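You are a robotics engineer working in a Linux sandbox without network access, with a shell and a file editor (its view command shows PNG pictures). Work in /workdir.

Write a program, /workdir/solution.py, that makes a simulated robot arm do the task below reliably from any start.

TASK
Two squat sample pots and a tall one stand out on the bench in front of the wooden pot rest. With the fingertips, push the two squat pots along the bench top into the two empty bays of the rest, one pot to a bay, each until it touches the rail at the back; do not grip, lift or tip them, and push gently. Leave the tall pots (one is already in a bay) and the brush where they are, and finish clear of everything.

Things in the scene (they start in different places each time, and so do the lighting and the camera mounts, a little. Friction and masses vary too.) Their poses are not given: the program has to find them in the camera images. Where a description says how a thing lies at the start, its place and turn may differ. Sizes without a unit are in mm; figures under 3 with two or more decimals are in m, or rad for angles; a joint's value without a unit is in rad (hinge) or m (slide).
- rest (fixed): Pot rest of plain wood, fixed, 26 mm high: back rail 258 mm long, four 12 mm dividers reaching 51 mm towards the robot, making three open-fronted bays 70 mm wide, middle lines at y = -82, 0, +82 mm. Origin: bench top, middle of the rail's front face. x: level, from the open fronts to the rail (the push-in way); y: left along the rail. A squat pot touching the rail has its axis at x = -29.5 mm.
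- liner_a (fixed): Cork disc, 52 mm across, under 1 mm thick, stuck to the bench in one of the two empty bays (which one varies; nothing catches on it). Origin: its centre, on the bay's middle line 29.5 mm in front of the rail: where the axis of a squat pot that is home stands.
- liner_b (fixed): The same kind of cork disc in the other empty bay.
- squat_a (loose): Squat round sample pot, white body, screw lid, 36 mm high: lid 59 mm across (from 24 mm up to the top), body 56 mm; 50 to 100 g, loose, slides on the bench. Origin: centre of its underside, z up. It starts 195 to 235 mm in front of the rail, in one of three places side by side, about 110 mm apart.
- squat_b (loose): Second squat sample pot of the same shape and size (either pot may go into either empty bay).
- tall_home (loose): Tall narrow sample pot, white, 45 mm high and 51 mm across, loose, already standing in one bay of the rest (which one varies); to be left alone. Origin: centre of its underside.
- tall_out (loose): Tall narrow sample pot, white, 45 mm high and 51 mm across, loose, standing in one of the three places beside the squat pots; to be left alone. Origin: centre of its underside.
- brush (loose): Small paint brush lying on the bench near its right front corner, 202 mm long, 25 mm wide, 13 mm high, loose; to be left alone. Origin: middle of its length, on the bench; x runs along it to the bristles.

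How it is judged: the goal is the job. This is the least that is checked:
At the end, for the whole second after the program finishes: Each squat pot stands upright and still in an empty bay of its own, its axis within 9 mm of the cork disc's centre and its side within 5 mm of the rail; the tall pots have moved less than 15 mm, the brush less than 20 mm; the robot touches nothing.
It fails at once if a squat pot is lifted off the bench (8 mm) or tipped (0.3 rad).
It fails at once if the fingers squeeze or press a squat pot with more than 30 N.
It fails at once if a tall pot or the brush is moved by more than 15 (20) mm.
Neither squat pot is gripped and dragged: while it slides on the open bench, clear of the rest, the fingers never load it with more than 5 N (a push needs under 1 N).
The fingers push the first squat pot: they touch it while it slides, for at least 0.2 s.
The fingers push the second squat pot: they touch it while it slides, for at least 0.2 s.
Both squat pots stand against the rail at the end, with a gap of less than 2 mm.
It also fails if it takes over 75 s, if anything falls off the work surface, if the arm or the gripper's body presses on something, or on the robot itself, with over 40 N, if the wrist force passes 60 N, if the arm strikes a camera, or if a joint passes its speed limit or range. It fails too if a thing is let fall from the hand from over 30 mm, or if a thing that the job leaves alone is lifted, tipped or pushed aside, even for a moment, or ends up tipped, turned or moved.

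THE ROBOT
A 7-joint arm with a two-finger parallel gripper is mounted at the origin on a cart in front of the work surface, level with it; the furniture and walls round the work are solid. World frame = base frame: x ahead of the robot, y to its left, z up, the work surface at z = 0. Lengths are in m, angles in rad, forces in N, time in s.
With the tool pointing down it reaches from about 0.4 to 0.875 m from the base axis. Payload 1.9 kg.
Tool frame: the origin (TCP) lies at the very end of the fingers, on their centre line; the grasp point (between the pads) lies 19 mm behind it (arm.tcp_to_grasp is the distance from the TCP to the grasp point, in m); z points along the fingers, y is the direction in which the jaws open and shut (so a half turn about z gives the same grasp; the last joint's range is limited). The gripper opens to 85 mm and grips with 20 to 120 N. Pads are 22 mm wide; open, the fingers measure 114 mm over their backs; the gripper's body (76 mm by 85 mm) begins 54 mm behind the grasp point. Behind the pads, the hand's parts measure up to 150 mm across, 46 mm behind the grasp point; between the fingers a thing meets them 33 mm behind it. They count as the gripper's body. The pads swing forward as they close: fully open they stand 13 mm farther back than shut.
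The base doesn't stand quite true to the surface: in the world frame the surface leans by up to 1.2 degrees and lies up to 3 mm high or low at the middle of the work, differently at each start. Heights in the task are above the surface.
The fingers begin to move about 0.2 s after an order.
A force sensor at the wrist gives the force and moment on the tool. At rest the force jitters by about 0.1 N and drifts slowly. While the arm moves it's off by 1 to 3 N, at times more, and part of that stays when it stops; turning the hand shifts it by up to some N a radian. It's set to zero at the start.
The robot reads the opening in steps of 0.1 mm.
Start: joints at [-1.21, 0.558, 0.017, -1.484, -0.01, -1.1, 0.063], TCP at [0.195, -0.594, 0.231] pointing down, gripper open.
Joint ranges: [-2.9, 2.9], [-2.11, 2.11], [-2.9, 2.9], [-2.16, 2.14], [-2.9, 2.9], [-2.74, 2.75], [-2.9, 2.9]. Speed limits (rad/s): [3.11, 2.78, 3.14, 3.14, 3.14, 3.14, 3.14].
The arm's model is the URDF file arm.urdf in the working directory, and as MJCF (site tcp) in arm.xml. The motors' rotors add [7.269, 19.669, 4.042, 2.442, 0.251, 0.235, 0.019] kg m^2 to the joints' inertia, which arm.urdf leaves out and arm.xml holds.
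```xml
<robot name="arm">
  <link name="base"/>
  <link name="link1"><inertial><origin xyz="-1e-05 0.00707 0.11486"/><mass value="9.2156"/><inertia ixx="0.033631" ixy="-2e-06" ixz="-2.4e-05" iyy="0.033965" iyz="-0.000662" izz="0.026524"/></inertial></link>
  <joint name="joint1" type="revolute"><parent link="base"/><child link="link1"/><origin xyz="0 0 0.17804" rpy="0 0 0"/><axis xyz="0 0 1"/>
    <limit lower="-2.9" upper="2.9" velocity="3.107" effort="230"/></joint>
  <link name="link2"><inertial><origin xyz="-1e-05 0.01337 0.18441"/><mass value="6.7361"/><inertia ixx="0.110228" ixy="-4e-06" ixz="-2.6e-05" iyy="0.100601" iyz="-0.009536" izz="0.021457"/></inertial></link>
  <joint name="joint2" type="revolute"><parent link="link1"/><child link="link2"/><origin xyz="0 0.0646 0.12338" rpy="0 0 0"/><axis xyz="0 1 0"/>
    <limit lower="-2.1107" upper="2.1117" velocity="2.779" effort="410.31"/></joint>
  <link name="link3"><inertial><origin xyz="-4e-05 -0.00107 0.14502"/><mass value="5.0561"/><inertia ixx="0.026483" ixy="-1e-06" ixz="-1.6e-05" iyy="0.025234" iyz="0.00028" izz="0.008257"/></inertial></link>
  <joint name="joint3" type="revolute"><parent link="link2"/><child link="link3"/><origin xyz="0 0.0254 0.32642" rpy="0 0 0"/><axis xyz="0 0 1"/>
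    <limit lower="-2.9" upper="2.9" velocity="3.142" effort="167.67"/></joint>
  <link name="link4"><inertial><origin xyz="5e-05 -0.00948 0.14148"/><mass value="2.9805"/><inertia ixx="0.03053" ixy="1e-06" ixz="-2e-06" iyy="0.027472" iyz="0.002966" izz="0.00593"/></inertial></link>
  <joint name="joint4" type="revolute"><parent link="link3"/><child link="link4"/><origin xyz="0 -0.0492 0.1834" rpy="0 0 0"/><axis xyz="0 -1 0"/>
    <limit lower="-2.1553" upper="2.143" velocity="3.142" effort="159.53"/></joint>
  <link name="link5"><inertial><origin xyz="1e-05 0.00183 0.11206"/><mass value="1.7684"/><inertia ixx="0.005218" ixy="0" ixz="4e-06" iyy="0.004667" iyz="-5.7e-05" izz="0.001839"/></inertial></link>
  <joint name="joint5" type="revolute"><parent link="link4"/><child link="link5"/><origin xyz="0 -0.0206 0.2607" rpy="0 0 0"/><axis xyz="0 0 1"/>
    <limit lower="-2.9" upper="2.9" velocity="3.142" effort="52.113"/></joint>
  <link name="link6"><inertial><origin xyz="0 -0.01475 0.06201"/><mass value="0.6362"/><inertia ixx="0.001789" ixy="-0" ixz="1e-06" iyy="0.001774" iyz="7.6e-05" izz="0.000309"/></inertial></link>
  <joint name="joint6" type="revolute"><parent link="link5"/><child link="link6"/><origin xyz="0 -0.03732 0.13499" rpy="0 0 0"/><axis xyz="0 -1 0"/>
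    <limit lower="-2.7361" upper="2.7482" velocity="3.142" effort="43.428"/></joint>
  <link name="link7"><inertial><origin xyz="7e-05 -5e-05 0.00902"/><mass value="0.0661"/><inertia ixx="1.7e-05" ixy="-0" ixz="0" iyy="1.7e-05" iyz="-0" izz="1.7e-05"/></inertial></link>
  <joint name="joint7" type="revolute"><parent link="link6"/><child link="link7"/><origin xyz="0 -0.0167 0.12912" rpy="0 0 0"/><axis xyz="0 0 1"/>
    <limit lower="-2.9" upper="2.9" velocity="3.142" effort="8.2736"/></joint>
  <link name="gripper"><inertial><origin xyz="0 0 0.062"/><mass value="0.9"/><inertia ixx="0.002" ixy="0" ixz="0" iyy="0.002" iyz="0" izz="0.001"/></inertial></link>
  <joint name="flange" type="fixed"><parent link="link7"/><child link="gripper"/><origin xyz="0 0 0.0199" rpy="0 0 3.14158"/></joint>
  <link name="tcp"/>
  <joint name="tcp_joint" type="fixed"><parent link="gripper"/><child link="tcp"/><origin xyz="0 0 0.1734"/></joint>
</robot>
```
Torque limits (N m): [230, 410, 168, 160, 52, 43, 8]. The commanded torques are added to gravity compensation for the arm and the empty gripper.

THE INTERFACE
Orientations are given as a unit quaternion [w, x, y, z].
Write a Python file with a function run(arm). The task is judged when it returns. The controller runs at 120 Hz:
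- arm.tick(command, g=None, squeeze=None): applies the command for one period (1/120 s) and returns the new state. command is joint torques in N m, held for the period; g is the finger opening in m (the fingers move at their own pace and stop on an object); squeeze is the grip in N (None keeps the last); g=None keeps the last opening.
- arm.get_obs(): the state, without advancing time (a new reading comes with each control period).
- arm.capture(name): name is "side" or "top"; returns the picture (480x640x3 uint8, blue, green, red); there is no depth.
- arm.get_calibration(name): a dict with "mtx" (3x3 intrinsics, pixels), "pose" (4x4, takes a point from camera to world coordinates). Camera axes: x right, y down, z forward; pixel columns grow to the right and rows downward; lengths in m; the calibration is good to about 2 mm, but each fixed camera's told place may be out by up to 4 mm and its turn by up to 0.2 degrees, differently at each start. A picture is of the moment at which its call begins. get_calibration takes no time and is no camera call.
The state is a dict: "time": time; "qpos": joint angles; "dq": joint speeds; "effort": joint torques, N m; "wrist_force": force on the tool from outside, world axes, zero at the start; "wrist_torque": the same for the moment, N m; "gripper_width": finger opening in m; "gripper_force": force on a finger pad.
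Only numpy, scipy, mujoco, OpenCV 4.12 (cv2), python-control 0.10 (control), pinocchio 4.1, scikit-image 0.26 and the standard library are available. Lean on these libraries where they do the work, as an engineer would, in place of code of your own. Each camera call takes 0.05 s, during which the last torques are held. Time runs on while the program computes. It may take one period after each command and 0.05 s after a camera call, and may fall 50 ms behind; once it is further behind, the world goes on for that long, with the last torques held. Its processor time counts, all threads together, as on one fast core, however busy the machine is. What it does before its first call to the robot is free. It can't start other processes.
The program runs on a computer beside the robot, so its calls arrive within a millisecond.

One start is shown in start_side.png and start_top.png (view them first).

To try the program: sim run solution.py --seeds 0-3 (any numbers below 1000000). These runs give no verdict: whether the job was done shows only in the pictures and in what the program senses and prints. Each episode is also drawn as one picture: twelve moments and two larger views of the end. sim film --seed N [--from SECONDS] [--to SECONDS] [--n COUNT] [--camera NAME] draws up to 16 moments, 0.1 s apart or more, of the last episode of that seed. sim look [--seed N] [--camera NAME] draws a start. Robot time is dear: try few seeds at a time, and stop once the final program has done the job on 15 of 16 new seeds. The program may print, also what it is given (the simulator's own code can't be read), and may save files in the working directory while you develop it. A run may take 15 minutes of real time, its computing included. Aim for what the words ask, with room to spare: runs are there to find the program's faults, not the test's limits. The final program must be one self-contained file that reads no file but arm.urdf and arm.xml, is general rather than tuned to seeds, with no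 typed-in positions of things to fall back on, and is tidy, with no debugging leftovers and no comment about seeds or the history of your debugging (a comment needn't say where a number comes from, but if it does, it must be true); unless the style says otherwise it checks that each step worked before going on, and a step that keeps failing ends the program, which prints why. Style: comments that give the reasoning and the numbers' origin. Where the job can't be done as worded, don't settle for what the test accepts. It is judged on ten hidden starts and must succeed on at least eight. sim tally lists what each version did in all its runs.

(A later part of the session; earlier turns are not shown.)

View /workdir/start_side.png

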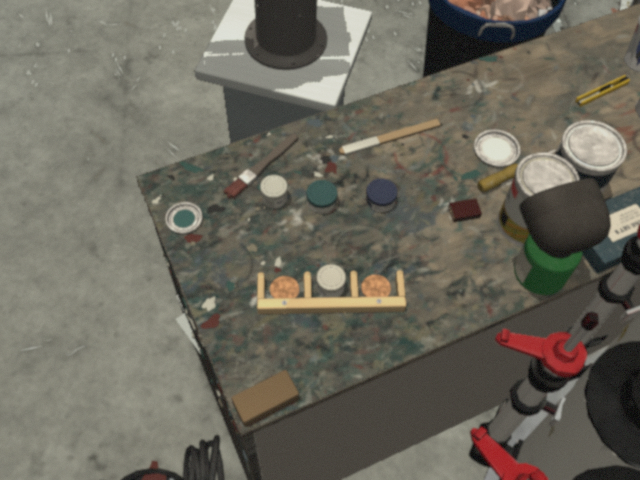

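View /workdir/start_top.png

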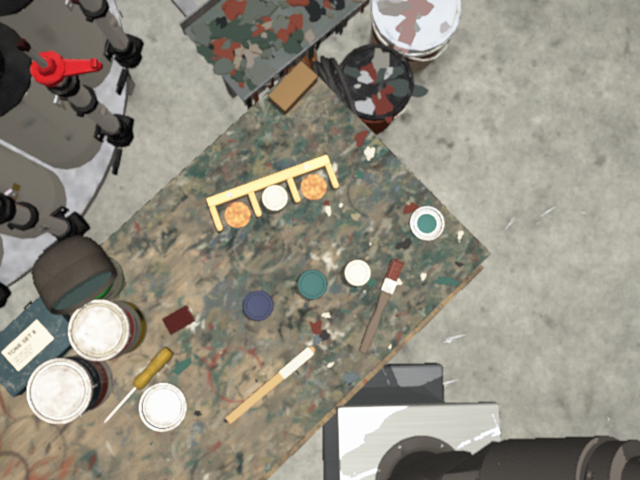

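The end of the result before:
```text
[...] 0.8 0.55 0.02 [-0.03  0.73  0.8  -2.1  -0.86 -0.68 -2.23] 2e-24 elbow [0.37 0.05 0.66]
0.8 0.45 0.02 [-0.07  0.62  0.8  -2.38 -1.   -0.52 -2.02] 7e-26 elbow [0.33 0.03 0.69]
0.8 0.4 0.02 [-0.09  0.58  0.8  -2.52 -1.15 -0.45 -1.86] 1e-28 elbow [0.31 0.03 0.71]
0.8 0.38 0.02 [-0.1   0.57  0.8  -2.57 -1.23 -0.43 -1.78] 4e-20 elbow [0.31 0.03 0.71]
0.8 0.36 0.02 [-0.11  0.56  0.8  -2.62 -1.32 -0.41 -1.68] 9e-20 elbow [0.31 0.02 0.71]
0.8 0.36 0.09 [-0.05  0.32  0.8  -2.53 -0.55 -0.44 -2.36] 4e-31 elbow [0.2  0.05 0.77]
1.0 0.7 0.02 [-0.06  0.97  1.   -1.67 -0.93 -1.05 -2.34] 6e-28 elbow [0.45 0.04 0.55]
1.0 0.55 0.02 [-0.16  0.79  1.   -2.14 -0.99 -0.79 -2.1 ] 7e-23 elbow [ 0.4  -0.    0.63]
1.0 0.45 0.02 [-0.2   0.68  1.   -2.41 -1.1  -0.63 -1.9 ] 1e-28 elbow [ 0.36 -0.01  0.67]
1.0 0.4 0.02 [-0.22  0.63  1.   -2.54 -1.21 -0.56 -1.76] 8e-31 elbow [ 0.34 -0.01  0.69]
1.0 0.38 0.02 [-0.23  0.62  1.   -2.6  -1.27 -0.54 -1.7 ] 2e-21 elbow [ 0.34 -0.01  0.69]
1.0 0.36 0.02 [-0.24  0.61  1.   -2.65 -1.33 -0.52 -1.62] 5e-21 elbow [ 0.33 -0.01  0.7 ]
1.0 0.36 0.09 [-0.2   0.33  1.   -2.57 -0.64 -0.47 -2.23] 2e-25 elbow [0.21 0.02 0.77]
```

```bash
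cd /workdir; cat > vis.py <<'E'
import cv2, numpy as np
from scipy.optimize import least_squares, minimize
REST_H=0.026; RAIL_HALF=0.129; RAIL_DEPTH=0.018; DIV_LEN=0.051; DIV_HALF=0.006
DIV_Y=(-0.123,-0.041,0.041,0.123); BAY_Y=(-0.082,0,0.082); HOME_X=-0.0295
POT_R=0.0295; POT_H=0.036; LID_LOW=0.024; TALL_R=0.0255; TALL_H=0.045
class Failure(Exception): pass
def unit(a): return np.stack([np.cos(a),np.sin(a)],-1)
def to_world(pose,xy):
    c,s=np.cos(pose[2]),np.sin(pose[2]); return np.asarray(xy)@np.array([[c,s],[-s,c]])+pose[:2]
def to_local(pose,xy):
    c,s=np.cos(pose[2]),np.sin(pose[2]); return (np.asarray(xy)-pose[:2])@np.array([[c,-s],[s,c]])
def grid(xr,yr,step):
    return np.stack(np.meshgrid(np.arange(*xr,step),np.arange(*yr,step),indexing='ij'),-1)
class Picture:
    def __init__(s,img,cal):
        s.img=img.astype(np.float32); s.mtx=cal['mtx']; s.pose=cal['pose']
    def colours(s,xy,z):
        p=np.concatenate([xy,np.full(xy.shape[:-1]+(1,),z)],-1)
        u=(p-s.pose[:3,3])@s.pose[:3,:3]@s.mtx.T
        u=(u[...,:2]/u[...,2:]).astype(np.float32)
        return cv2.remap(s.img,u,None,cv2.INTER_LINEAR,borderMode=cv2.BORDER_REPLICATE)
def woodiness(bgr):
    return np.clip(bgr[...,1:].min(-1)-bgr[...,0],0,None)
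def in_rest(xy):
    x,y=xy[...,0],xy[...,1]
    rail=(x>=0)&(x<=RAIL_DEPTH)&(abs(y)<=RAIL_HALF)
    div=(x<0)&(x>=-DIV_LEN)&(abs(y[...,None]-DIV_Y).min(-1)<=DIV_HALF)
    return rail|div
def find_rest(pic):
    step=0.004
    g=grid((0.1,1.0),(-0.7,0.9),step)
    w=cv2.GaussianBlur(woodiness(pic.colours(g,REST_H)),(0,0),0.7)
    n=37; t=grid((-n*step,(n+.5)*step),(-n*step,(n+.5)*step),step)
    best=(-1,None)
    for a in np.radians(np.arange(-90,91,4)):
        tm=cv2.GaussianBlur(in_rest(to_local(np.array([0,0,a]),t)).astype(np.float32),(0,0),0.8)
        _,v,_,(j,i)=cv2.minMaxLoc(cv2.matchTemplate(w,tm,cv2.TM_CCOEFF_NORMED))
        if v>best[0]: best=(v,np.r_[g[i+n,j+n],a])
    return best
def refine_rest(pic,pose):
    pts=[];nr=[]
    for y in DIV_Y:
        for x in np.arange(-0.044,-0.005,0.003):
            for sd in (-1,1): pts.append((x,y+sd*DIV_HALF)); nr.append((0,sd))
        for dy in (-.002,0,.002): pts.append((-DIV_LEN,y+dy)); nr.append((-1,0))
    for y in BAY_Y:
        for dy in np.arange(0.020,0.031,0.002):
            for sd in (-1,1): pts.append((0,y+sd*dy)); nr.append((-1,0))
    pts=np.array(pts);nr=np.array(nr)
    def cost(d,gap):
        e=np.stack([pts-gap*nr,pts+gap*nr])
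        c=pic.colours(to_world(pose+d*[1e-3,1e-3,1e-2],e),REST_H)
        w=woodiness(c)+0.5*c[...,1]
        return -(w[0]-w[1]).mean()
    d=np.zeros(3)
    for gap,sz in ((0.005,4),(0.002,1)):
        r=minimize(cost,d,args=(gap,),method='Nelder-Mead',options=dict(initial_simplex=d+np.vstack([np.zeros(3),sz*np.eye(3)]),xatol=.05,fatol=.05)); d=r.x
    return pose+d*[1e-3,1e-3,1e-2],-r.fun
def disc_scores(pic,rest,g,step,R,z):
    c=pic.colours(to_world(rest,g),z)
    c=np.log(c+10)
    m=c.mean(-1,keepdims=True); c=m+3*(c-m)
    c=cv2.GaussianBlur(c,(0,0),0.0012/step)
    gx=cv2.Sobel(c,-1,0,1,scale=1/8/step*1e-3);gy=cv2.Sobel(c,-1,1,0,scale=1/8/step*1e-3)
    sq=lambda a,b:(a*b).sum(-1)
    xx,yy,xy=sq(gx,gx),sq(gy,gy),sq(gx,gy)
    mag=np.sqrt(xx+yy)
    n=int(R/step)+4; k=grid((-n*step,(n+.5)*step),(-n*step,(n+.5)*step),step)
    r=np.linalg.norm(k,axis=-1); a=np.arctan2(k[...,1],k[...,0])
    ring=np.exp(-.5*((r-R)/0.0012)**2); ring/=ring.sum()
    w=1/(xx+yy+0.03**2)
    al=cv2.filter2D((xx-yy)*w,-1,ring*np.cos(2*a))+cv2.filter2D(2*xy*w,-1,ring*np.sin(2*a))
    inner=(r<R-0.009)*1.;inner/=inner.sum()
    return al-cv2.filter2D((xx+yy)*w,-1,inner)
E
cat > t1.py <<'E'
from vis import *
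import pickle,glob,time
cv2.setNumThreads(1)
np.set_printoptions(precision=1,suppress=True)
rows=[]
for f in sorted(glob.glob('data/g*.pkl')):
    d=pickle.load(open(f,'rb'))
    top=Picture(d['top'][0],d['top_cal']);side=Picture(d['side'][0],d['side_cal'])
    t=time.time();v,p0=find_rest(top);t1=time.time();p,c=refine_rest(top,p0);ps,cs=refine_rest(side,p);t2=time.time()
    S=[1e3,1e3,57.3]
    print('%.2f'%v,p*S,(p-p0)*S,(ps-p)*S,'%.0f %.0f'%(c,cs),'t %.2f %.2f'%(t1-t,t2-t1))
    g=grid((-0.29,0.04),(-0.22,0.22),0.001)
    out=[]
    for pic,pp in ((top,p),(side,ps)):
        sc=disc_scores(pic,pp,g,0.001,POT_R,POT_H); o=[]
        for k in range(5):
            i=np.unravel_index(sc.argmax(),sc.shape);o.append('%s %.2f'%(g[i]*1e3,sc[i]));sc[np.linalg.norm(g-g[i],axis=-1)<0.04]=-9
        print('    ',o)
        g2=grid((-0.07,0.04),(-0.14,0.14),0.0005)
        im=pic.colours(to_world(pp,g2),REST_H).astype(np.uint8).copy()
        cn,_=cv2.findContours(in_rest(g2).astype(np.uint8),cv2.RETR_LIST,cv2.CHAIN_APPROX_NONE);cv2.drawContours(im,cn,-1,(0,0,255),1);out.append(im)
    rows.append(np.hstack(out))
cv2.imwrite('pics/o.png',np.vstack(rows[::2]))
E
python3 t1.py
```

View /workdir/pics/o.png

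```text
0.67 [543.8 415.3  36.1] [-0.2 -0.7 -2. ] [ 5.7 -4.3  0.2] 104 60 t 0.09 0.02
     ['[-226.  107.] 0.80', '[-212. -117.] 0.78', '[-27.  -3.] 0.54', '[-215.   14.] 0.52', '[-32. -85.] 0.21']
     ['[-213. -117.] 0.70', '[-227.  107.] 0.66', '[-33.   2.] 0.52', '[-223.   16.] 0.50', '[-13. -92.] 0.11']
0.71 [581.4 313.8  16.8] [ 1.4 -2.2 -1.2] [-6.3  3.6  0.7] 94 63 t 0.09 0.02
     ['[-214.  107.] 0.77', '[-230.    3.] 0.76', '[-29. -86.] 0.65', '[-222. -103.] 0.39', '[-32.  78.] 0.15']
     ['[-228.    6.] 0.70', '[-211.  109.] 0.67', '[-33. -84.] 0.49', '[-226.  -99.] 0.48', '[-8. 76.] -0.01']
0.73 [635.9 329.9  28.7] [-0.1 -2.1 -1.3] [ 1.3  2.7 -0.3] 94 63 t 0.08 0.02
     ['[-210.  117.] 0.74', '[-213. -112.] 0.74', '[-28.  78.] 0.57', '[-200.   -5.] 0.33', '[-34. -77.] 0.18']
     ['[-205.  115.] 0.67', '[-208. -114.] 0.66', '[-34.  86.] 0.45', '[-200.   -5.] 0.29', '[-12. -87.] 0.03']
0.70 [655.5 255.2  18.4] [-0.5 -0.8  0.4] [3.2 3.9 0.7] 101 85 t 0.08 0.02
     ['[-209.  109.] 0.77', '[-199. -114.] 0.73', '[-27.  79.] 0.49', '[-211.    5.] 0.32', '[-35.  -2.] 0.29']
     ['[-195. -112.] 0.72', '[-204.  110.] 0.69', '[-31.  84.] 0.47', '[-222.   12.] 0.36', '[-14.  -5.] 0.08']
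0.65 [622.2 238.3  18.1] [-1.8 -1.7  0.1] [ 6.  -1.8  0.3] 95 68 t 0.08 0.01
     ['[-197.  104.] 0.74', '[-215. -111.] 0.73', '[-27.  -4.] 0.52', '[-192.    3.] 0.35', '[-32.  78.] 0.11']
     ['[-199.  104.] 0.70', '[-215. -113.] 0.63', '[-34.   2.] 0.49', '[-205.    3.] 0.48', '[-11.  77.] 0.02']
0.59 [638.6 260.2  22.3] [-1.4  0.2  0.3] [1.9 0.4 0.6] 104 77 t 0.08 0.02
     ['[-224.   10.] 0.76', '[-215.  116.] 0.76', '[-29. -79.] 0.58', '[-197. -116.] 0.48', '[-239. -218.] 0.10']
     ['[-222.   10.] 0.75', '[-214.  117.] 0.72', '[-34. -79.] 0.43', '[-205. -119.] 0.40', '[-208. -214.] 0.01']
0.67 [606.7 275.   24.4] [-1.3 -1.  -1.6] [2.7 5.5 0.2] 85 56 t 0.08 0.02
     ['[-228.  121.] 0.79', '[-214. -122.] 0.73', '[-28.  86.] 0.53', '[-234.   -7.] 0.50', '[-33.  -3.] 0.18']
     ['[-226.  122.] 0.72', '[-213. -121.] 0.66', '[-32.  85.] 0.52', '[-238.   -6.] 0.49', '[-10.  -6.] 0.05']
0.71 [598.3 232.4  21.3] [-1.7  0.4 -0.7] [-3.  -0.   0.4] 103 74 t 0.08 0.02
     ['[-211.  124.] 0.73', '[-216. -100.] 0.70', '[-28.  78.] 0.56', '[-212.   -9.] 0.39', '[-32.   4.] 0.24']
     ['[-208.  126.] 0.74', '[-212. -101.] 0.69', '[-216.  -10.] 0.50', '[-30.  86.] 0.48', '[-9. -5.] 0.12']
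0.67 [560.3 316.4  32.6] [ 0.3  0.4 -1.4] [-2.1  1.4  0.3] 109 71 t 0.08 0.02
     ['[-206.  107.] 0.76', '[-203.   12.] 0.71', '[-28. -78.] 0.54', '[-200. -104.] 0.37', '[-32.  -3.] 0.15']
     ['[-203.   12.] 0.73', '[-207.  108.] 0.72', '[-31. -79.] 0.47', '[-205. -106.] 0.42', '[-8. -9.] 0.08']
0.61 [576.9 333.6  32.7] [ 0.9 -2.4 -1.3] [ 1.6 -3.4  0.2] 108 68 t 0.08 0.02
     ['[-211.  115.] 0.75', '[-229.   -5.] 0.74', '[-27.  78.] 0.52', '[-226. -113.] 0.38', '[-33. -76.] 0.18']
     ['[-229.   -3.] 0.74', '[-211.  116.] 0.73', '[-34.  86.] 0.48', '[-235. -113.] 0.46', '[-8. -7.] 0.09']
0.59 [605.5 324.5  19.4] [-2.5  0.5  1.4] [-0.6  3.7  0.7] 84 64 t 0.09 0.02
     ['[-229.  121.] 0.82', '[-222.   10.] 0.80', '[-27.  85.] 0.54', '[-220. -109.] 0.48', '[-32.  -4.] 0.22']
     ['[-231.  124.] 0.71', '[-222.   12.] 0.70', '[-35.  84.] 0.47', '[-231. -110.] 0.38', '[-8. -6.] 0.04']
0.73 [641.4 265.7  17.2] [ 1.4 -2.3 -0.8] [11.4 -0.   0. ] 102 68 t 0.08 0.02
     ['[-226. -104.] 0.76', '[-203.  113.] 0.73', '[-28.  -3.] 0.53', '[-213.   -4.] 0.27', '[-35.  78.] 0.14']
     ['[-200.  113.] 0.68', '[-224. -105.] 0.67', '[-28.  -1.] 0.56', '[-215.   -1.] 0.32', '[-23. -82.] -0.00']
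0.66 [562.1 255.   20.3] [-1.9 -1.  -1.7] [-1.4 -2.4 -0.1] 109 74 t 0.08 0.02
     ['[-197.  107.] 0.72', '[-198. -107.] 0.69', '[-28.   3.] 0.59', '[-198.   13.] 0.40', '[-32.  78.] 0.14']
     ['[-194.  105.] 0.74', '[-195. -109.] 0.58', '[-34.   2.] 0.51', '[-202.   11.] 0.34', '[-8. 75.] 0.15']
0.60 [645.9 311.7  21.7] [-2.1 -0.3 -0.3] [-4.9  0.4  0.5] 84 61 t 0.08 0.02
     ['[-233. -110.] 0.76', '[-196.    0.] 0.75', '[-31. -85.] 0.54', '[-203.  115.] 0.39', '[-33.  -4.] 0.12']
     ['[-196.    1.] 0.71', '[-233. -110.] 0.70', '[-210.  115.] 0.57', '[-33. -86.] 0.42', '[-11.  74.] 0.06']
```

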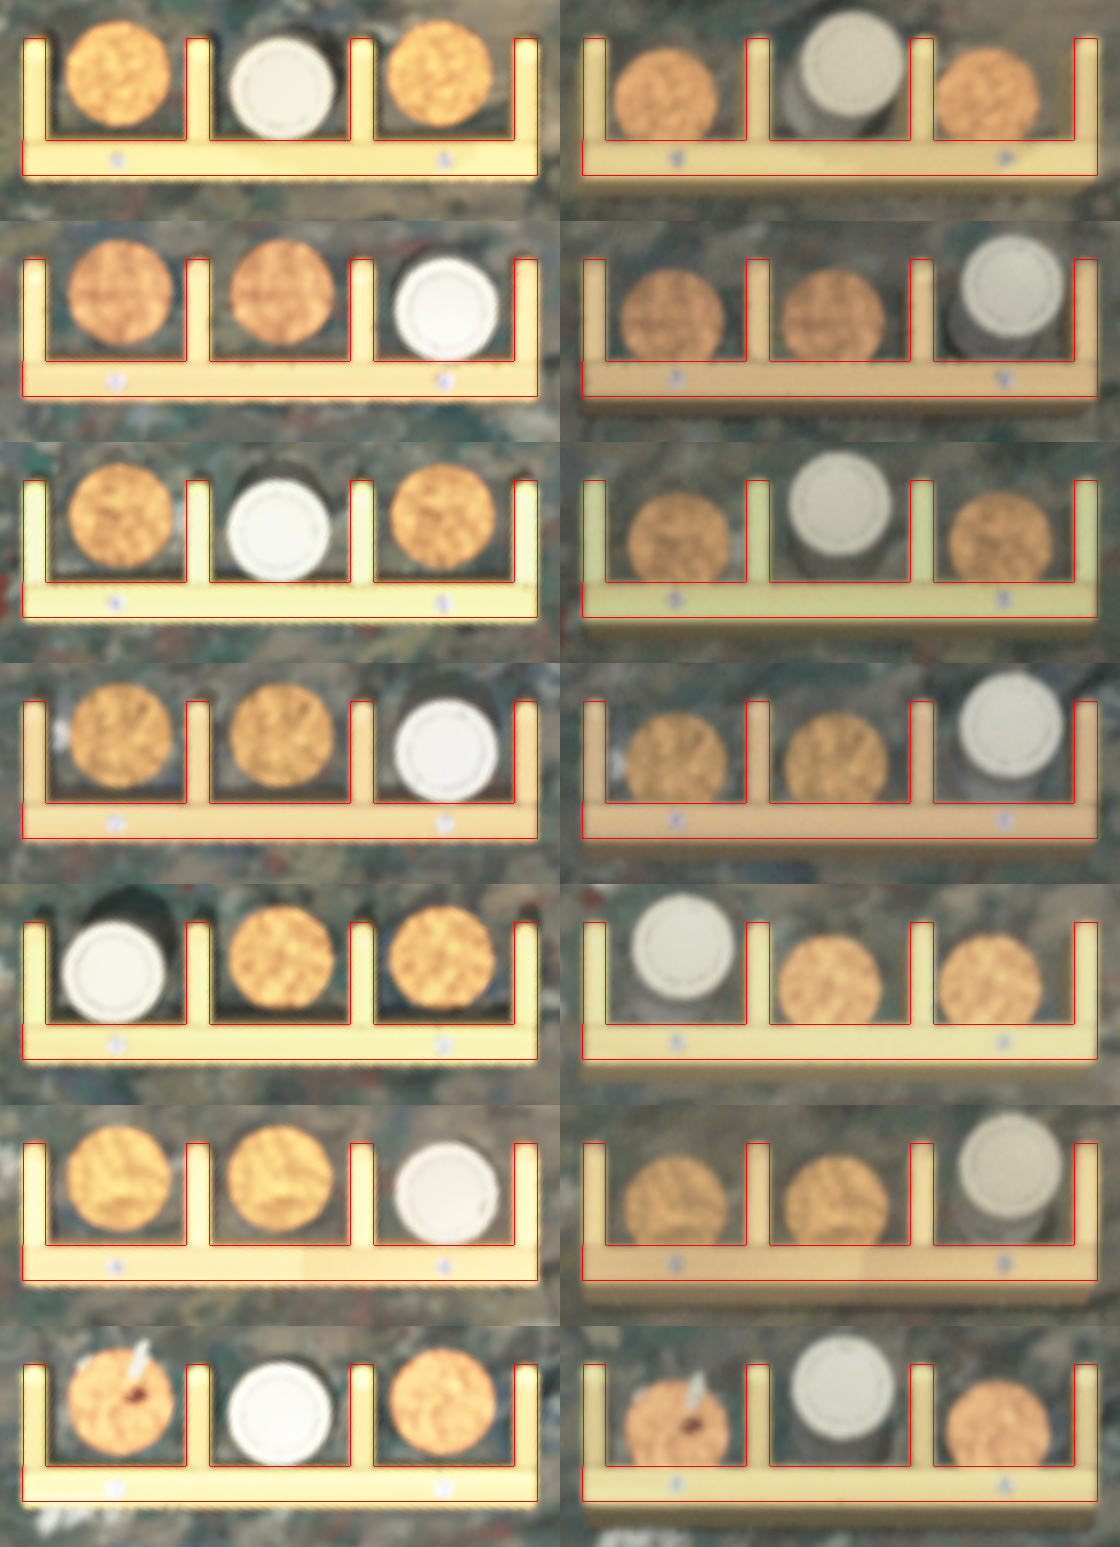

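```bash
cd /workdir; cat > solution.py <<'E'
"""Push the two squat pots into the two empty bays of the pot rest.

The jaws stand part open and point straight down, so that a pot's lid nests
against the two fingertips as in a V-block: it follows a straight push without
being held.  The top camera maps the scene once.  The side camera, which can see
past the hand, checks the pot after every stroke; as the kinematics say where a
nested pot is, each such look also measures the cameras' error against the arm.
The last millimetres to the rail are made by feel.

Units are m, rad, N and s.  A pose is (x, y, yaw).  Pots and routes are kept in
the rest's frame: origin on the rail's front face, x into the bays, y to the left.
"""
import itertools

import cv2
import mujoco
import numpy as np
from scipy.interpolate import CubicSpline
from scipy.optimize import minimize
from scipy.spatial.transform import Rotation

# Sizes from the task description.
REST_H, RAIL_HALF_LEN = 0.026, 0.129
DIVIDER_LEN, DIVIDER_HALF = 0.051, 0.006
DIVIDER_Y = (-0.123, -0.041, 0.041, 0.123)
BAY_Y = (-0.082, 0.0, 0.082)
POT_R, TALL_R, TALL_H = 0.0295, 0.0255, 0.045
HOME_X = -POT_R
PAD_WIDTH, PAD_THICK = 0.022, (0.114 - 0.085) / 2
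DT = 1 / 120

RAIL_DEPTH = 0.018  # measured in the top picture; serves only the coarse search
LID_Z = 0.032       # a lid's outline runs partly at its top (36 mm), partly at its foot (24 mm)

# The fingers touch the lid 33 degrees to either side of the push: wide enough to
# catch a pot 10 mm off line, too blunt a wedge for the pot to jam in.
JAW_GAP = 0.032
SEAT = np.sqrt(POT_R**2 - (JAW_GAP / 2)**2) + PAD_WIDTH / 2  # TCP to a nested pot's axis

# The bench may be about 7 mm off level at the ends of the work.  This height keeps
# the tips above the brush (13 mm) and still well below the top of the lid.
PUSH_Z = 0.020
HOVER_Z = 0.080        # well over the tall pots
CAMERA_ERROR = 0.014   # 4 mm of place, 5 mm from the turn, 2 mm calibration, 3 mm from bench height
LANDING_GAP = 0.020    # the fingers come down this far behind a pot: more than CAMERA_ERROR
TURN_GAP = 0.006       # and keep this far off it while they swing round to a new heading
GATE_X = -0.110        # pots line up here, 30 mm before they reach the dividers
STROKE = 0.080         # the longest push between two looks

# Speeds are means over a move; the peak is 1.9 times as high.
FREE_SPEED, PUSH_SPEED, TURN_SPEED = 0.15, 0.04, 0.8
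CREEP_SPEED = 0.005    # constant; the force then grows by tenths of a newton per period
RAIL_FORCE = 2.5       # rise over the sliding force (under 1 N) that shows the rail is met
BUMP_FORCE = 8.0       # the sensor errs by 3 N or more in motion; this much is a collision

# With joint 3 here the elbow swings out to the left, and the upright tool reaches
# in to 0.35 m from the base, as it must behind the nearest pots.
ELBOW = -0.9


class Failure(Exception):
    """A step did not work; the message says why."""


# ---------------------------------------------------------------- plane geometry

def unit(angle):
    return np.array([np.cos(angle), np.sin(angle)])


def bearing(vector):
    return np.arctan2(vector[1], vector[0])


def from_frame(pose, xy):
    """Points given in the frame at `pose`, expressed in that frame's parent."""
    c, s = unit(pose[2])
    return np.asarray(xy) @ [[c, s], [-s, c]] + pose[:2]


def grid(x_range, y_range, step):
    xs, ys = (np.arange(lo, hi + step / 2, step) for lo, hi in (x_range, y_range))
    return np.stack(np.meshgrid(xs, ys, indexing="ij"), -1)


def square(half_count, step):
    span = (-half_count * step, half_count * step)
    return grid(span, span, step)


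# ------------------------------------------------------------------------ vision

class Picture:
    """A camera picture that can be sampled at points in the world."""

    def __init__(self, image, calibration):
        self.image = image.astype(np.float32)
        self.mtx, self.pose = calibration["mtx"], calibration["pose"]

    def colours(self, xy, z):
        """BGR at a 2-D array of world points at height z."""
        points = np.concatenate([xy, np.full(xy.shape[:-1] + (1,), z)], -1)
        rays = (points - self.pose[:3, 3]) @ self.pose[:3, :3] @ self.mtx.T
        pixels = (rays[..., :2] / rays[..., 2:]).astype(np.float32)
        return cv2.remap(self.image, pixels, None, cv2.INTER_LINEAR,
                         borderMode=cv2.BORDER_REPLICATE)

    def wood(self, xy):
        """High on the rest's top face, which is yellower and brighter than the bench."""
        blue, green, red = np.moveaxis(self.colours(xy, REST_H), -1, 0)
        return np.maximum(np.minimum(green, red) - blue, 0) + 0.5 * green


def find_rest(picture):
    """Rough world pose of the rest: its comb shape matched over the space ahead of the arm."""
    step, half = 0.004, 36
    points = grid((0.1, 1.0), (-0.9, 0.9), step)
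    wood = cv2.GaussianBlur(picture.wood(points), (0, 0), 0.7)
    best, pose = 0.0, None
    for yaw in np.radians(np.arange(-88, 89, 4)):  # the bays open towards the robot
        x, y = np.moveaxis(from_frame([0, 0, -yaw], square(half, step)), -1, 0)
        rail = (x >= 0) & (x <= RAIL_DEPTH) & (abs(y) <= RAIL_HALF_LEN)
        dividers = ((x < 0) & (x >= -DIVIDER_LEN)
                    & (abs(y[..., None] - DIVIDER_Y).min(-1) <= DIVIDER_HALF))
        comb = cv2.GaussianBlur((rail | dividers).astype(np.float32), (0, 0), 0.8)
        _, score, _, (col, row) = cv2.minMaxLoc(
            cv2.matchTemplate(wood, comb, cv2.TM_CCOEFF_NORMED))
        if score > best:
            best, pose = score, np.append(points[row + half, col + half], yaw)
    if best < 0.4:
        raise Failure("the rest is not to be seen in the top picture")
    return pose


def fit_rest(picture, guess):
    """World pose of the rest as this camera sees it, from the edges of its top face."""
    edges = []  # point and outward normal
    for y in DIVIDER_Y:
        edges += [(x, y + side * DIVIDER_HALF, 0, side)
                  for x in np.arange(-0.044, -0.005, 0.003) for side in (-1, 1)]
        edges += [(-DIVIDER_LEN, y + dy, -1, 0) for dy in (-0.002, 0, 0.002)]
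    for y in BAY_Y:  # the rail's front edge, only in the corners, away from cork and pot
        edges += [(0, y + side * dy, -1, 0)
                  for dy in np.arange(0.020, 0.031, 0.002) for side in (-1, 1)]
    points, normals = np.hsplit(np.array(edges), 2)
    scale = np.array([0.001, 0.001, 0.01])  # each moves the edges by about 1 mm

    def cost(shift, reach):
        probes = np.stack([points - reach * normals, points + reach * normals])
        inside, outside = picture.wood(from_frame(guess + shift * scale, probes))
        return (outside - inside).mean()

    # Start from the best whole-step shift, as the two cameras may differ by a divider's width.
    shifts = [np.append(xy, 0) for xy in square(7, 3.0).reshape(-1, 2)]
    shift = min(shifts, key=lambda s: cost(s, 0.005))
    for reach, size in ((0.005, 3.0), (0.002, 1.0)):
        simplex = shift + size * np.eye(4, 3)
        fit = minimize(cost, shift, args=(reach,), method="Nelder-Mead",
                       options={"initial_simplex": simplex, "xatol": 0.05, "fatol": 0.05})
        shift = fit.x
    if -fit.fun < 25:  # grey levels; a true fit gives 55 to 110
        raise Failure("the rest's edges do not fit the picture")
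    return guess + shift * scale


def disc_scores(picture, rest, x_range, y_range, radius, z):
    """Rest-frame points, and how like the centre of a plain round lid each one looks.

    The score (at most 1) is the share of the rim with an edge running along it, less
    the share of the inside with any edge.  It needs neither the lid's colour nor even
    light, and a finger hiding part of the rim only lowers it a little.
    """
    step = 0.001
    half = int(radius / step) + 4
    pad = np.array([-half, half]) * step
    points = grid(x_range + pad, y_range + pad, step)
    # Logarithms make contrast independent of the light; hue counts triple, because
    # a dark lid differs from the bench more in hue than in brightness.
    colour = np.log(picture.colours(from_frame(rest, points), z) + 10)
    grey = colour.mean(-1, keepdims=True)
    colour = cv2.GaussianBlur(grey + 3 * (colour - grey), (0, 0), 1.2)
    gx = cv2.Sobel(colour, -1, 0, 1, scale=1 / 8)
    gy = cv2.Sobel(colour, -1, 1, 0, scale=1 / 8)
    xx, yy, xy = (gx * gx).sum(-1), (gy * gy).sum(-1), (gx * gy).sum(-1)
    weight = 1 / (xx + yy + 0.03**2)  # every edge clearly above the noise counts alike

    offsets = np.moveaxis(square(half, step), -1, 0)
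    distance, angle = np.hypot(*offsets), bearing(offsets)
    rim = np.exp(-0.5 * ((distance - radius) / 0.0012)**2)
    rim /= rim.sum()
    inside = (distance < radius - 0.009).astype(float)  # within the groove in the lid
    scores = (cv2.filter2D((xx - yy) * weight, -1, rim * np.cos(2 * angle))
              + cv2.filter2D(2 * xy * weight, -1, rim * np.sin(2 * angle))
              - cv2.filter2D((xx + yy) * weight, -1, inside / inside.sum()))
    crop = np.s_[half:-half, half:-half]
    return points[crop].reshape(-1, 2), scores[crop].ravel()


MIN_DISC_SCORE = 0.35  # lids score 0.55 to 0.8, stains on the bench up to 0.2


def find_lid(picture, rest, near, reach, radius=POT_R, z=LID_Z):
    """Rest-frame centre of the lid within `reach` of `near`, or None."""
    span = np.array([-reach, reach])
    points, scores = disc_scores(picture, rest, near[0] + span, near[1] + span, radius, z)
    if scores.max() < MIN_DISC_SCORE:
        return None
    peak = scores > 0.9 * scores.max()
    return np.average(points[peak], axis=0, weights=scores[peak] - 0.9 * scores.max())


def mean_colour(picture, rest, centre, z):
    return picture.colours(from_frame(rest, centre + square(6, 0.002)), z).mean((0, 1))


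def find_pots(picture, rest):
    """The squat pots, the tall pots and the empty bays' y, all in the rest's frame."""
    # The row of three stands 195 to 235 mm before the rail, about 110 mm apart.
    row = (-0.255, -0.175), (-0.16, 0.16)
    points, squat_scores = disc_scores(picture, rest, *row, POT_R, LID_Z)
    _, tall_scores = disc_scores(picture, rest, *row, TALL_R, TALL_H)
    scores, found = np.maximum(squat_scores, tall_scores), []
    for _ in range(3):
        if scores.max() < MIN_DISC_SCORE:
            raise Failure(f"only {len(found)} of the three pots can be seen on the bench")
        found.append(points[scores.argmax()])
        scores[np.linalg.norm(points - found[-1], axis=1) < 2 * TALL_R] = 0
    # The tall pot has the white top; in the bays, blue tells white from cork.
    *squat, tall = sorted(found, key=lambda p: mean_colour(picture, rest, p, TALL_H).min())
    *empty, taken = sorted(BAY_Y, key=lambda y: mean_colour(picture, rest, (HOME_X, y), 0)[0])
    squat = [find_lid(picture, rest, p, 0.008) for p in squat]
    tall = [find_lid(picture, rest, p, 0.012, TALL_R, TALL_H) for p in (tall, (HOME_X, taken))]
    if any(p is None for p in squat + tall):
        raise Failure("the pots' lids do not have the sizes that their colours promise")
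    return squat, tall, empty


# ---------------------------------------------------------------- route planning

def clearance(route, obstacles):
    """Least gap between the obstacles (centre, radius) and the pot or fingers on a route."""
    legs = np.diff(route, axis=0)
    headings = bearing(legs.T)
    t = np.linspace(0, 1, 12)[:, None]
    poses = []  # where a nested pot's axis would be, and the heading
    for i, heading in enumerate(headings):
        gap = TURN_GAP if i else LANDING_GAP
        first = route[i] - gap * unit(heading)
        poses.append(np.hstack([first + t * (route[i + 1] - first), heading + 0 * t]))
        if i:
            swing = np.linspace(headings[i - 1], heading, len(t))
            poses.append(np.column_stack([route[i] - gap * unit(swing).T, swing]))
    poses = np.vstack(poses)
    centres, ahead, left = poses[:, :2], unit(poses[:, 2]).T, unit(poses[:, 2] + np.pi / 2).T
    fingers = np.vstack([centres - SEAT * ahead + side * (JAW_GAP + PAD_THICK) / 2 * left
                         for side in (-1, 1)])
    pots = np.vstack([start + t * leg for start, leg in zip(route, legs)])
    bodies = (pots, POT_R), (fingers, np.hypot(PAD_WIDTH, PAD_THICK) / 2)
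    return min(np.linalg.norm(points - centre, axis=1).min() - size - radius
               for points, size in bodies for centre, radius in obstacles)


def plan_route(pot, bay_y, obstacles):
    """(cost, corners) of the best way from `pot` to its home, in straight legs."""
    home, gate = np.array([HOME_X, bay_y]), np.array([GATE_X, bay_y])
    if pot[0] > GATE_X - 0.02 and abs(pot[1] - bay_y) < 0.012:
        routes = [[pot, home]]  # already lined up
    else:
        # One more corner lets the pot draw out of the row before it crosses over.
        corners = [pot + length * unit(angle) for length in (0.04, 0.06, 0.08)
                   for angle in np.radians(np.arange(-45, 46, 15))]
        routes = [[pot, gate, home]] + [[pot, corner, gate, home] for corner in corners
                                        if corner[0] < GATE_X - 0.02]

    def cost(route):
        """Length, with each corner as dear as 50 mm, and gaps under 22 mm far dearer."""
        gap = clearance(route, obstacles)
        if gap < 0.005:
            return np.inf
        length = np.linalg.norm(np.diff(route, axis=0), axis=1).sum()
        return length + 0.05 * len(route) + 20 * max(0.022 - gap, 0)

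    return min(((cost(route), route) for route in map(np.array, routes)), key=lambda r: r[0])


def plan_job(squat, tall, empty):
    """The (pot, bay y) pairs, in the order that makes the two routes cheapest."""
    fixed = [(p, TALL_R) for p in tall]

    def cost(job):
        (first, first_y), (second, second_y) = job
        return (plan_route(first, first_y, fixed + [(second, POT_R)])[0]
                + plan_route(second, second_y, fixed + [((HOME_X, first_y), POT_R)])[0])

    pairs = zip(sorted(squat, key=lambda p: p[1]), sorted(empty))  # so that the ways don't cross
    return min(itertools.permutations(pairs), key=cost)


# ------------------------------------------------------------------- arm control

def smooth_steps(duration):
    """Progress from 0 to 1 with least jerk, one value per control period."""
    t = np.linspace(0, 1, int(duration / DT) + 2)
    return t**3 * (10 - 15 * t + 6 * t**2)


class Robot:
    """Computed-torque control of the arm.  A tool pose is (x, y, z, yaw), pointing down."""

    OMEGA = 25.0  # rad/s: one period's delay costs only 12 degrees of phase here

    def __init__(self, arm):
        self.arm = arm
        self.model = mujoco.MjModel.from_xml_path("arm.xml")
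        self.model.opt.gravity[:] = 0  # the robot compensates gravity itself
        self.data = mujoco.MjData(self.model)
        self.obs = arm.get_obs()
        self.home = self.obs["qpos"].copy()
        self.q = self.home.copy()    # commanded joint angles
        self.integral = np.zeros(7)  # torque that makes up for friction and model error
        self.force = np.zeros(3)     # wrist force, smoothed

    def kinematics(self, q):
        self.data.qpos[:] = q
        mujoco.mj_kinematics(self.model, self.data)
        mujoco.mj_comPos(self.model, self.data)
        return self.data.site_xpos[0].copy(), self.data.site_xmat[0].reshape(3, 3).copy()

    def tool_pose(self, q):
        position, axes = self.kinematics(q)
        return np.append(position, bearing(axes[:, 0]))

    def inverse(self, pose, seed):
        """Joint angles for a tool pose, by Newton's method, with joint 3 kept as in the seed."""
        q, free = seed.copy(), [0, 1, 3, 4, 5, 6]
        c, s = unit(pose[3])
        wanted = np.array([[c, s, 0], [s, -c, 0], [0, 0, -1]])
        jacobian = np.zeros((6, 7))
        for _ in range(60):
            position, axes = self.kinematics(q)
            error = np.append(pose[:3] - position,
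                              Rotation.from_matrix(wanted @ axes.T).as_rotvec())
            if abs(error).max() < 1e-6:
                if np.all(abs(q) < abs(self.model.jnt_range).min(1) - 0.02):
                    return q
                break
            mujoco.mj_jacSite(self.model, self.data, jacobian[:3], jacobian[3:], 0)
            step = np.linalg.solve(jacobian[:, free], error)
            q[free] += step / max(1, abs(step).max() / 0.3)
        raise Failure(f"the tool pose {np.round(pose, 3)} is out of reach")

    def servo(self, q, dq=0.0, ddq=0.0):
        """Track the given joint state for one period."""
        self.q = q
        self.data.qpos[:], self.data.qvel[:] = self.obs["qpos"], dq
        mujoco.mj_forward(self.model, self.data)
        error, w = q - self.obs["qpos"], self.OMEGA
        feedback = w**2 * error + 1.6 * w * (dq - self.obs["dq"])
        torque, growth = np.zeros(7), np.zeros(7)
        mujoco.mj_mulM(self.model, self.data, torque, ddq + feedback)
        mujoco.mj_mulM(self.model, self.data, growth, 0.2 * w**3 * error)
        self.integral += growth * DT
        self.obs = self.arm.tick(torque + self.data.qfrc_bias + self.integral, g=JAW_GAP)
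        self.force += 0.3 * (self.obs["wrist_force"] - self.force)

    def hold(self, duration):
        for _ in range(round(duration / DT)):
            self.servo(self.q)

    def follow(self, knots, progress, stop):
        """Run through the joint-space knots; True if `stop()` ended the move early."""
        path = CubicSpline(np.linspace(0, 1, len(knots)), knots)(progress)
        speeds = np.gradient(path, DT, axis=0)
        for q, dq, ddq in zip(path, speeds, np.gradient(speeds, DT, axis=0)):
            self.servo(q, dq, ddq)
            if stop():
                return True
        return False

    def knots(self, poses):
        knots = [self.q]
        for pose in poses:
            knots.append(self.inverse(pose, knots[-1]))
        return knots[1:]

    def move(self, poses, duration):
        """Move smoothly through evenly spaced tool poses, watching for collisions."""
        start = self.force.copy()
        if self.follow(self.knots(poses), smooth_steps(duration),
                       lambda: np.linalg.norm(self.force - start) > BUMP_FORCE):
            raise Failure("the hand met something unexpected")

    def line(self, goal, speed):
        start = self.tool_pose(self.q)
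        change = goal - start
        self.move(np.linspace(start, goal, 8),
                  max(np.linalg.norm(change[:3]) / speed, abs(change[3]) / TURN_SPEED, 0.4))

    def creep(self, direction, distance):
        """Creep along a level unit vector; True if something firm stopped the hand."""
        start = self.tool_pose(self.q)
        goal = start + np.append(distance * direction, [0, 0])
        before = self.force.copy()
        return self.follow(self.knots(np.linspace(start, goal, 4)),
                           np.linspace(0, 1, int(distance / CREEP_SPEED / DT)),
                           lambda: (before - self.force)[:2] @ direction > RAIL_FORCE)

    def swing(self, q):
        """A joint-space move, for the open air above the bench."""
        self.follow([self.q, q], smooth_steps(0.6 + abs(q - self.q).max()), lambda: False)
        self.hold(0.2)

    def picture(self, name):
        """Take a picture at rest.  The torque held meanwhile is the one free of sensor noise."""
        self.obs = self.arm.tick(self.integral)
        return Picture(self.arm.capture(name), self.arm.get_calibration(name))


# ----------------------------------------------------------------------- the job

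class Job:
    def __init__(self, robot):
        self.robot = robot
        top, side = robot.picture("top"), robot.picture("side")
        # Each camera has its own error, so each measures pots from its own view of the rest.
        self.rest_top = fit_rest(top, find_rest(top))
        self.rest_side = fit_rest(side, self.rest_top)
        self.rest_seen = (self.rest_top + self.rest_side) / 2
        self.rest = self.rest_seen.copy()  # where the arm finds it; see check_nested
        self.squat, self.tall, self.empty = find_pots(top, self.rest_top)

    def tool_behind(self, pot, heading, gap=0.0, z=PUSH_Z):
        """Tool pose with the fingers `gap` short of nesting the pot."""
        xy = from_frame(self.rest, pot - (SEAT + gap) * unit(heading))
        return np.append(xy, [z, self.rest[2] + heading])

    def check_nested(self, expected):
        """Confirm that the pot has come along, and register the rest to the arm by it."""
        robot = self.robot
        robot.hold(0.15)
        tool = robot.tool_pose(robot.obs["qpos"])
        pot = find_lid(robot.picture("side"), self.rest_side, expected, 0.025)
        if pot is None:
            raise Failure("the pot is not in front of the fingers")
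        rest = self.rest.copy()
        rest[:2] += tool[:2] + SEAT * unit(tool[3]) - from_frame(rest, pot)
        if np.linalg.norm(rest[:2] - self.rest_seen[:2]) > CAMERA_ERROR:
            raise Failure("the pot has slipped off the fingertips")
        self.rest = rest
        return pot

    def land(self, pot, heading):
        robot = self.robot
        above = self.tool_behind(pot, heading, LANDING_GAP, HOVER_Z)
        if np.array_equal(robot.q, robot.home):
            # Cross to the bench at the starting height, far above the clutter.
            high = above.copy()
            high[2] = robot.tool_pose(robot.q)[2]
            seed = np.array([bearing(high) + 0.6, 0.7, ELBOW, -1.8, 0.8, -0.9, -0.5])
            robot.swing(robot.inverse(high, seed))
        robot.line(above, FREE_SPEED)
        robot.line(self.tool_behind(pot, heading, LANDING_GAP), FREE_SPEED / 2)

    def turn(self, pot, heading):
        """Let go of the pot and swing the fingers round it to a new heading."""
        robot = self.robot
        present = robot.tool_pose(robot.q)[3] - self.rest[2]
        robot.line(self.tool_behind(pot, present, TURN_GAP), PUSH_SPEED)
        robot.move([self.tool_behind(pot, h, TURN_GAP) for h in np.linspace(present, heading, 10)],
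                   0.3 + abs(heading - present) / TURN_SPEED)

    def push(self, pot, goal, heading):
        """Push the pot to `goal` in strokes, each aimed afresh; return where it is seen."""
        for left in range(int(np.ceil(np.linalg.norm(goal - pot) / STROKE)), 0, -1):
            target = pot + (goal - pot) / left
            self.robot.line(self.tool_behind(target, heading), PUSH_SPEED)
            pot = self.check_nested(target)
        return pot

    def withdraw(self):
        """Draw straight back from the pot, then rise clear of everything."""
        robot = self.robot
        pose = robot.tool_pose(robot.q)
        if pose[2] < HOVER_Z - 0.001:
            pose[:2] -= 0.010 * unit(pose[3])
            robot.line(pose, PUSH_SPEED)
            pose[2] = HOVER_Z
            robot.line(pose, FREE_SPEED)

    def push_home(self, pot, bay_y, obstacles):
        cost, route = plan_route(pot, bay_y, obstacles)
        if not np.isfinite(cost):
            raise Failure("no route to the bay keeps clear of the other pots")
        *corners, home = route[1:]
        self.land(pot, bearing(route[1] - pot) if corners else 0.0)
        for corner, following in zip(corners, route[2:]):
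            pot = self.push(pot, corner, bearing(corner - pot))
            self.turn(pot, bearing(following - pot) if following[0] < HOME_X else 0.0)
        # Centre the pot just short of the dividers, slide it in, and feel for the rail.
        mouth = np.array([-DIVIDER_LEN - POT_R + 0.005, bay_y])
        if pot[0] < mouth[0] - 0.01:
            pot = self.push(pot, mouth, 0.0)
            if abs(pot[1] - bay_y) > 0.005:  # the bay leaves 5.5 mm to either side
                raise Failure("the pot is not lined up with its bay")
        short = home - [0.006 if corners else CAMERA_ERROR, 0]
        self.robot.line(self.tool_behind(short, 0.0), PUSH_SPEED)
        self.robot.hold(0.2)
        if not self.robot.creep(unit(self.rest[2]), 2 * (home[0] - short[0])):
            raise Failure("the rail was not felt")
        self.withdraw()

    def deliver(self, pot, bay_y, obstacles):
        """Get one pot home; after a miss, find it again and start over from there."""
        for _ in range(3):
            try:
                self.push_home(pot, bay_y, obstacles)
                pot = find_lid(self.robot.picture("side"), self.rest_side, (HOME_X, bay_y), 0.02)
                if pot is not None and pot[0] > HOME_X - 0.004 and abs(pot[1] - bay_y) < 0.007:
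                    return pot
                raise Failure("the pot stopped short of its place")
            except Failure as failure:
                print(f"Bay at y = {bay_y * 1000:.0f} mm: {failure}.")
                pot = self.find_again(obstacles)
        raise Failure("three tries did not get the pot home")

    def find_again(self, obstacles):
        """With the hand out of the way, the one squat lid that is not among the obstacles."""
        self.withdraw()
        points, scores = disc_scores(self.robot.picture("side"), self.rest_side,
                                     (-0.26, -0.02), (-0.2, 0.2), POT_R, LID_Z)
        for centre, _ in obstacles:
            scores[np.linalg.norm(points - centre, axis=1) < 0.04] = 0
        if scores.max() < MIN_DISC_SCORE:
            raise Failure("the pot cannot be found again")
        return points[scores.argmax()]

    def run(self):
        (first, first_y), (second, second_y) = plan_job(self.squat, self.tall, self.empty)
        tall = [(p, TALL_R) for p in self.tall]
        first = self.deliver(first, first_y, tall + [(second, POT_R)])
        self.deliver(second, second_y, tall + [(first, POT_R)])


def run(arm):
    cv2.setNumThreads(1)
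    robot = Robot(arm)
    try:
        Job(robot).run()
        print("Both squat pots stand against the rail.")
    except Failure as failure:
        print(f"Stopped: {failure}.")
    robot.hold(0.3)
    arm.tick(robot.integral)
E
cat > hooks.py <<'E'

# ---- development hooks
import pickle, os, time
_run=run
def run(arm):
    L=[];P=[];EV=[]
    def wrap(cls,name,show=False):
        f=getattr(cls,name)
        def g(self,*a,**k):
            r=getattr(self,'robot',self);t0=r.obs['time']
            out=f(self,*a,**k)
            EV.append((name,t0,r.obs['time']))
            if show: print('%5.1f %s'%(r.obs['time'],name),np.round(np.array(a[0])*1e3,1),'->',np.round(np.array(out)*1e3,1),'reg',np.round((self.rest-self.rest_seen)[:2]*1e3,1))
            return out
        setattr(cls,name,g)
    wrap(Job,'check_nested',True);wrap(Job,'deliver',True)
    for n in('line','creep','swing'):wrap(Robot,n)
    for n in('turn','push','land','withdraw'):wrap(Job,n)
    s=Robot.servo
    def servo(self,q,dq=0.,ddq=0.):
        o=self.obs
        L.append(np.r_[o['time'],q,o['qpos'],o['wrist_force'],self.integral,o['gripper_width'],o['gripper_force']])
        s(self,q,dq,ddq)
    Robot.servo=servo
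    p=Robot.picture
    def picture(self,n):
        r=p(self,n);P.append((n,self.obs['time'],r.image.astype(np.uint8),dict(mtx=r.mtx,pose=r.pose)));return r
    Robot.picture=picture
    J=[];jr=Job.run
    def jrun(self):
        J.append(self);jr(self)
    Job.run=jrun
    try:_run(arm)
    finally:
        j=J[0] if J else None
        pickle.dump(dict(L=np.array(L),P=P,EV=EV,job={k:v for k,v in vars(j).items() if k!='robot'} if j else None),open('logs/r%03d.pkl'%len(os.listdir('logs')),'wb'))
E
mkdir -p logs; cat > t2.py <<'E'
from solution import *
import pickle,glob,time
cv2.setNumThreads(1)
np.set_printoptions(precision=1,suppress=True)
class A:
    def __init__(s,d):s.d=d
    def get_obs(s):return s.d['obs']
    def tick(s,*a,**k):return s.d['obs']
    def capture(s,n):return s.d[n][0]
    def get_calibration(s,n):return s.d[n+'_cal']
for f in sorted(glob.glob('data/g*.pkl')):
    d=pickle.load(open(f,'rb'));r=Robot(A(d));t=time.time();j=Job(r);t1=time.time();pl=plan_job(j.squat,j.tall,j.empty);t2=time.time()
    print(f,j.rest*[1e3,1e3,57.3],np.array(j.tall).ravel()*1e3,'%.2f %.2f'%(t1-t,t2-t1))
    fixed=[(p,TALL_R) for p in j.tall]
    for (p,y),o in zip(pl,(pl[1][0],(HOME_X,pl[0][1]))):
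        ob=fixed+[(o,POT_R)];c,ro=plan_route(p,y,ob);h=bearing(ro[1]-ro[0]);T=j.tool_behind(p,h,LANDING_GAP)
        high=T.copy();high[2]=.23
        q=r.inverse(high,np.array([bearing(high) + 0.6, 0.7, ELBOW, -1.8, 0.8, -0.9, -0.5]));q2=r.inverse(T,q)
        zs=[r.tool_pose(r.home+(q-r.home)*s)[2] for s in np.linspace(0,1,20)]
        print('   ',ro.ravel()*1e3,'gap %.0f r %.3f'%(clearance(ro,ob)*1e3,np.hypot(*T[:2])),np.round(q2,2).tolist(),'%.2f'%min(zs))
E
python3 t2.py
```

```text
data/g00_97523.pkl [546.6 413.2  36.1] [-214.3   10.9  -29.7   -0.3] 0.19 0.01
    [-212.  -117.4 -110.   -82.   -29.5  -82. ] gap 27 r 0.438 [0.94, 1.03, -0.9, -1.91, 1.15, -0.83, -1.57] 0.21
    [-225.9  107.1 -110.    82.   -29.5   82. ] gap 27 r 0.425 [1.55, 1.03, -0.9, -1.94, 1.16, -0.82, -0.45] 0.21
data/g01_27643.pkl [578.3 315.6  17.1] [-220.5 -100.5  -30.4  -82.1] 0.18 0.01
    [-230.3    3.  -110.     0.   -29.5    0. ] gap 27 r 0.384 [1.28, 1.0, -0.9, -2.04, 1.21, -0.78, -0.68] 0.22
    [-214.   107.3 -110.    82.   -29.5   82. ] gap 23 r 0.454 [1.48, 1.05, -0.9, -1.87, 1.13, -0.85, -0.09] 0.21
data/g02_7726.pkl [636.6 331.2  28.6] [-197.1   -4.1  -30.8   82.2] 0.18 0.01
    [-213.  -112.1 -110.   -82.   -29.5  -82. ] gap 32 r 0.473 [0.78, 1.06, -0.9, -1.82, 1.11, -0.87, -1.48] 0.21
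    [-209.7  117.2 -110.     0.   -29.5    0. ] gap 1 r 0.494 [1.37, 1.08, -0.9, -1.77, 1.09, -0.89, 0.32] 0.21
data/g03_24628.pkl [657.1 257.1  18.7] [-215.3    8.9  -30.6   81.7] 0.18 0.01
    [-198.5 -114.4 -110.   -82.   -29.5  -82. ] gap 54 r 0.465 [0.69, 1.05, -0.9, -1.84, 1.12, -0.86, -1.47] 0.21
    [-208.6  109.  -156.6   79.  -110.     0.   -29.5    0. ] gap 19 r 0.479 [1.27, 1.07, -0.9, -1.81, 1.1, -0.87, 0.01] 0.21
data/g04_34188.pkl [625.1 237.4  18.2] [-195.9    4.3  -29.5   -0.4] 0.18 0.01
    [-214.5 -112.2 -110.   -82.   -29.5  -82. ] gap 27 r 0.412 [0.69, 1.02, -0.9, -1.98, 1.18, -0.81, -1.53] 0.21
    [-196.4  104.3 -110.    82.   -29.5   82. ] gap 27 r 0.443 [1.26, 1.04, -0.9, -1.9, 1.14, -0.84, -0.35] 0.21
data/g05_34297.pkl [639.6 260.4  22.6] [-199.3 -119.4  -29.4  -81.8] 0.18 0.01
    [-223.1    9.3 -110.     0.   -29.5    0. ] gap 27 r 0.412 [1.02, 1.02, -0.9, -1.97, 1.18, -0.81, -0.9] 0.21
    [-214.2  116.4 -110.    82.   -29.5   82. ] gap 23 r 0.442 [1.29, 1.04, -0.9, -1.9, 1.14, -0.84, -0.33] 0.21
data/g06_92491.pkl [608.  277.7  24.4] [-230.9   -7.6  -30.2   82. ] 0.17 0.01
    [-213.9 -122.5 -110.   -82.   -29.5  -82. ] gap 51 r 0.427 [0.69, 1.03, -0.9, -1.94, 1.16, -0.82, -1.69] 0.21
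    [-227.9  121.5 -110.     0.   -29.5    0. ] gap 23 r 0.433 [1.41, 1.03, -0.9, -1.92, 1.15, -0.83, 0.22] 0.21
data/g07_46436.pkl [596.8 232.4  21.5] [-211.6  -11.8  -30.2   81.7] 0.18 0.01
    [-216.3 -101.3 -110.   -82.   -29.5  -82. ] gap 25 r 0.386 [0.7, 1.0, -0.9, -2.04, 1.21, -0.78, -1.54] 0.22
    [-210.8  124.  -110.     0.   -29.5    0. ] gap 16 r 0.427 [1.37, 1.03, -0.9, -1.94, 1.16, -0.82, 0.31] 0.21
data/g08_62564.pkl [559.3 317.2  32.8] [-197.4 -107.2  -29.6  -81.7] 0.18 0.01
    [-203.    11.9 -110.     0.   -29.5    0. ] gap 27 r 0.384 [1.15, 1.0, -0.9, -2.04, 1.21, -0.78, -0.98] 0.22
    [-206.   107.4 -110.    82.   -29.5   82. ] gap 23 r 0.391 [1.41, 1.0, -0.9, -2.02, 1.2, -0.79, -0.57] 0.22
data/g09_44595.pkl [577.7 332.   32.8] [-226.7 -115.1  -29.9   81.6] 0.18 0.02
    [-228.7   -4.6 -110.   -82.   -29.5  -82. ] gap 30 r 0.390 [1.17, 1.0, -0.9, -2.03, 1.2, -0.78, -0.5] 0.22
    [-211.   114.9 -110.     0.   -29.5    0. ] gap 23 r 0.435 [1.46, 1.03, -0.9, -1.92, 1.15, -0.83, 0.18] 0.21
data/g10_87107.pkl [605.3 326.4  19.8] [-223.1 -111.3  -29.6   81.3] 0.21 0.01
    [-221.4   10.7 -186.8   -9.3 -110.   -82.   -29.5  -82. ] gap 27 r 0.434 [1.28, 1.03, -0.9, -1.92, 1.15, -0.83, -0.11] 0.21
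    [-228.7  121.6 -110.     0.   -29.5    0. ] gap 23 r 0.490 [1.49, 1.07, -0.9, -1.78, 1.09, -0.89, 0.51] 0.21
data/g11_20015.pkl [647.  265.7  17.3] [-212.5    0.6  -30.7    0.1] 0.17 0.01
    [-225.8 -104.5 -110.   -82.   -29.5  -82. ] gap 27 r 0.420 [0.78, 1.02, -0.9, -1.96, 1.17, -0.81, -1.31] 0.21
    [-202.5  113.2 -110.    82.   -29.5   82. ] gap 27 r 0.482 [1.29, 1.07, -0.9, -1.8, 1.1, -0.88, -0.13] 0.21
data/g12_28534.pkl [561.3 253.7  20.2] [-196.5   10.9  -29.4    0. ] 0.18 0.01
    [-197.3 -108.  -110.   -82.   -29.5  -82. ] gap 27 r 0.372 [0.76, 0.99, -0.9, -2.07, 1.23, -0.77, -1.6] 0.22
    [-197.   107.3 -110.    82.   -29.5   82. ] gap 27 r 0.400 [1.4, 1.01, -0.9, -2.0, 1.19, -0.79, -0.32] 0.22
data/g13_11101.pkl [643.5 311.9  22. ] [-202.8  111.7  -30.1  -82.4] 0.17 0.01
    [-195.8    0.3 -110.    82.   -29.5   82. ] gap 11 r 0.477 [0.98, 1.06, -0.9, -1.81, 1.11, -0.87, -1.62] 0.21
    [-233.2 -110.5 -110.     0.   -29.5    0. ] gap 23 r 0.450 [0.75, 1.04, -0.9, -1.88, 1.13, -0.84, -1.88] 0.21
```

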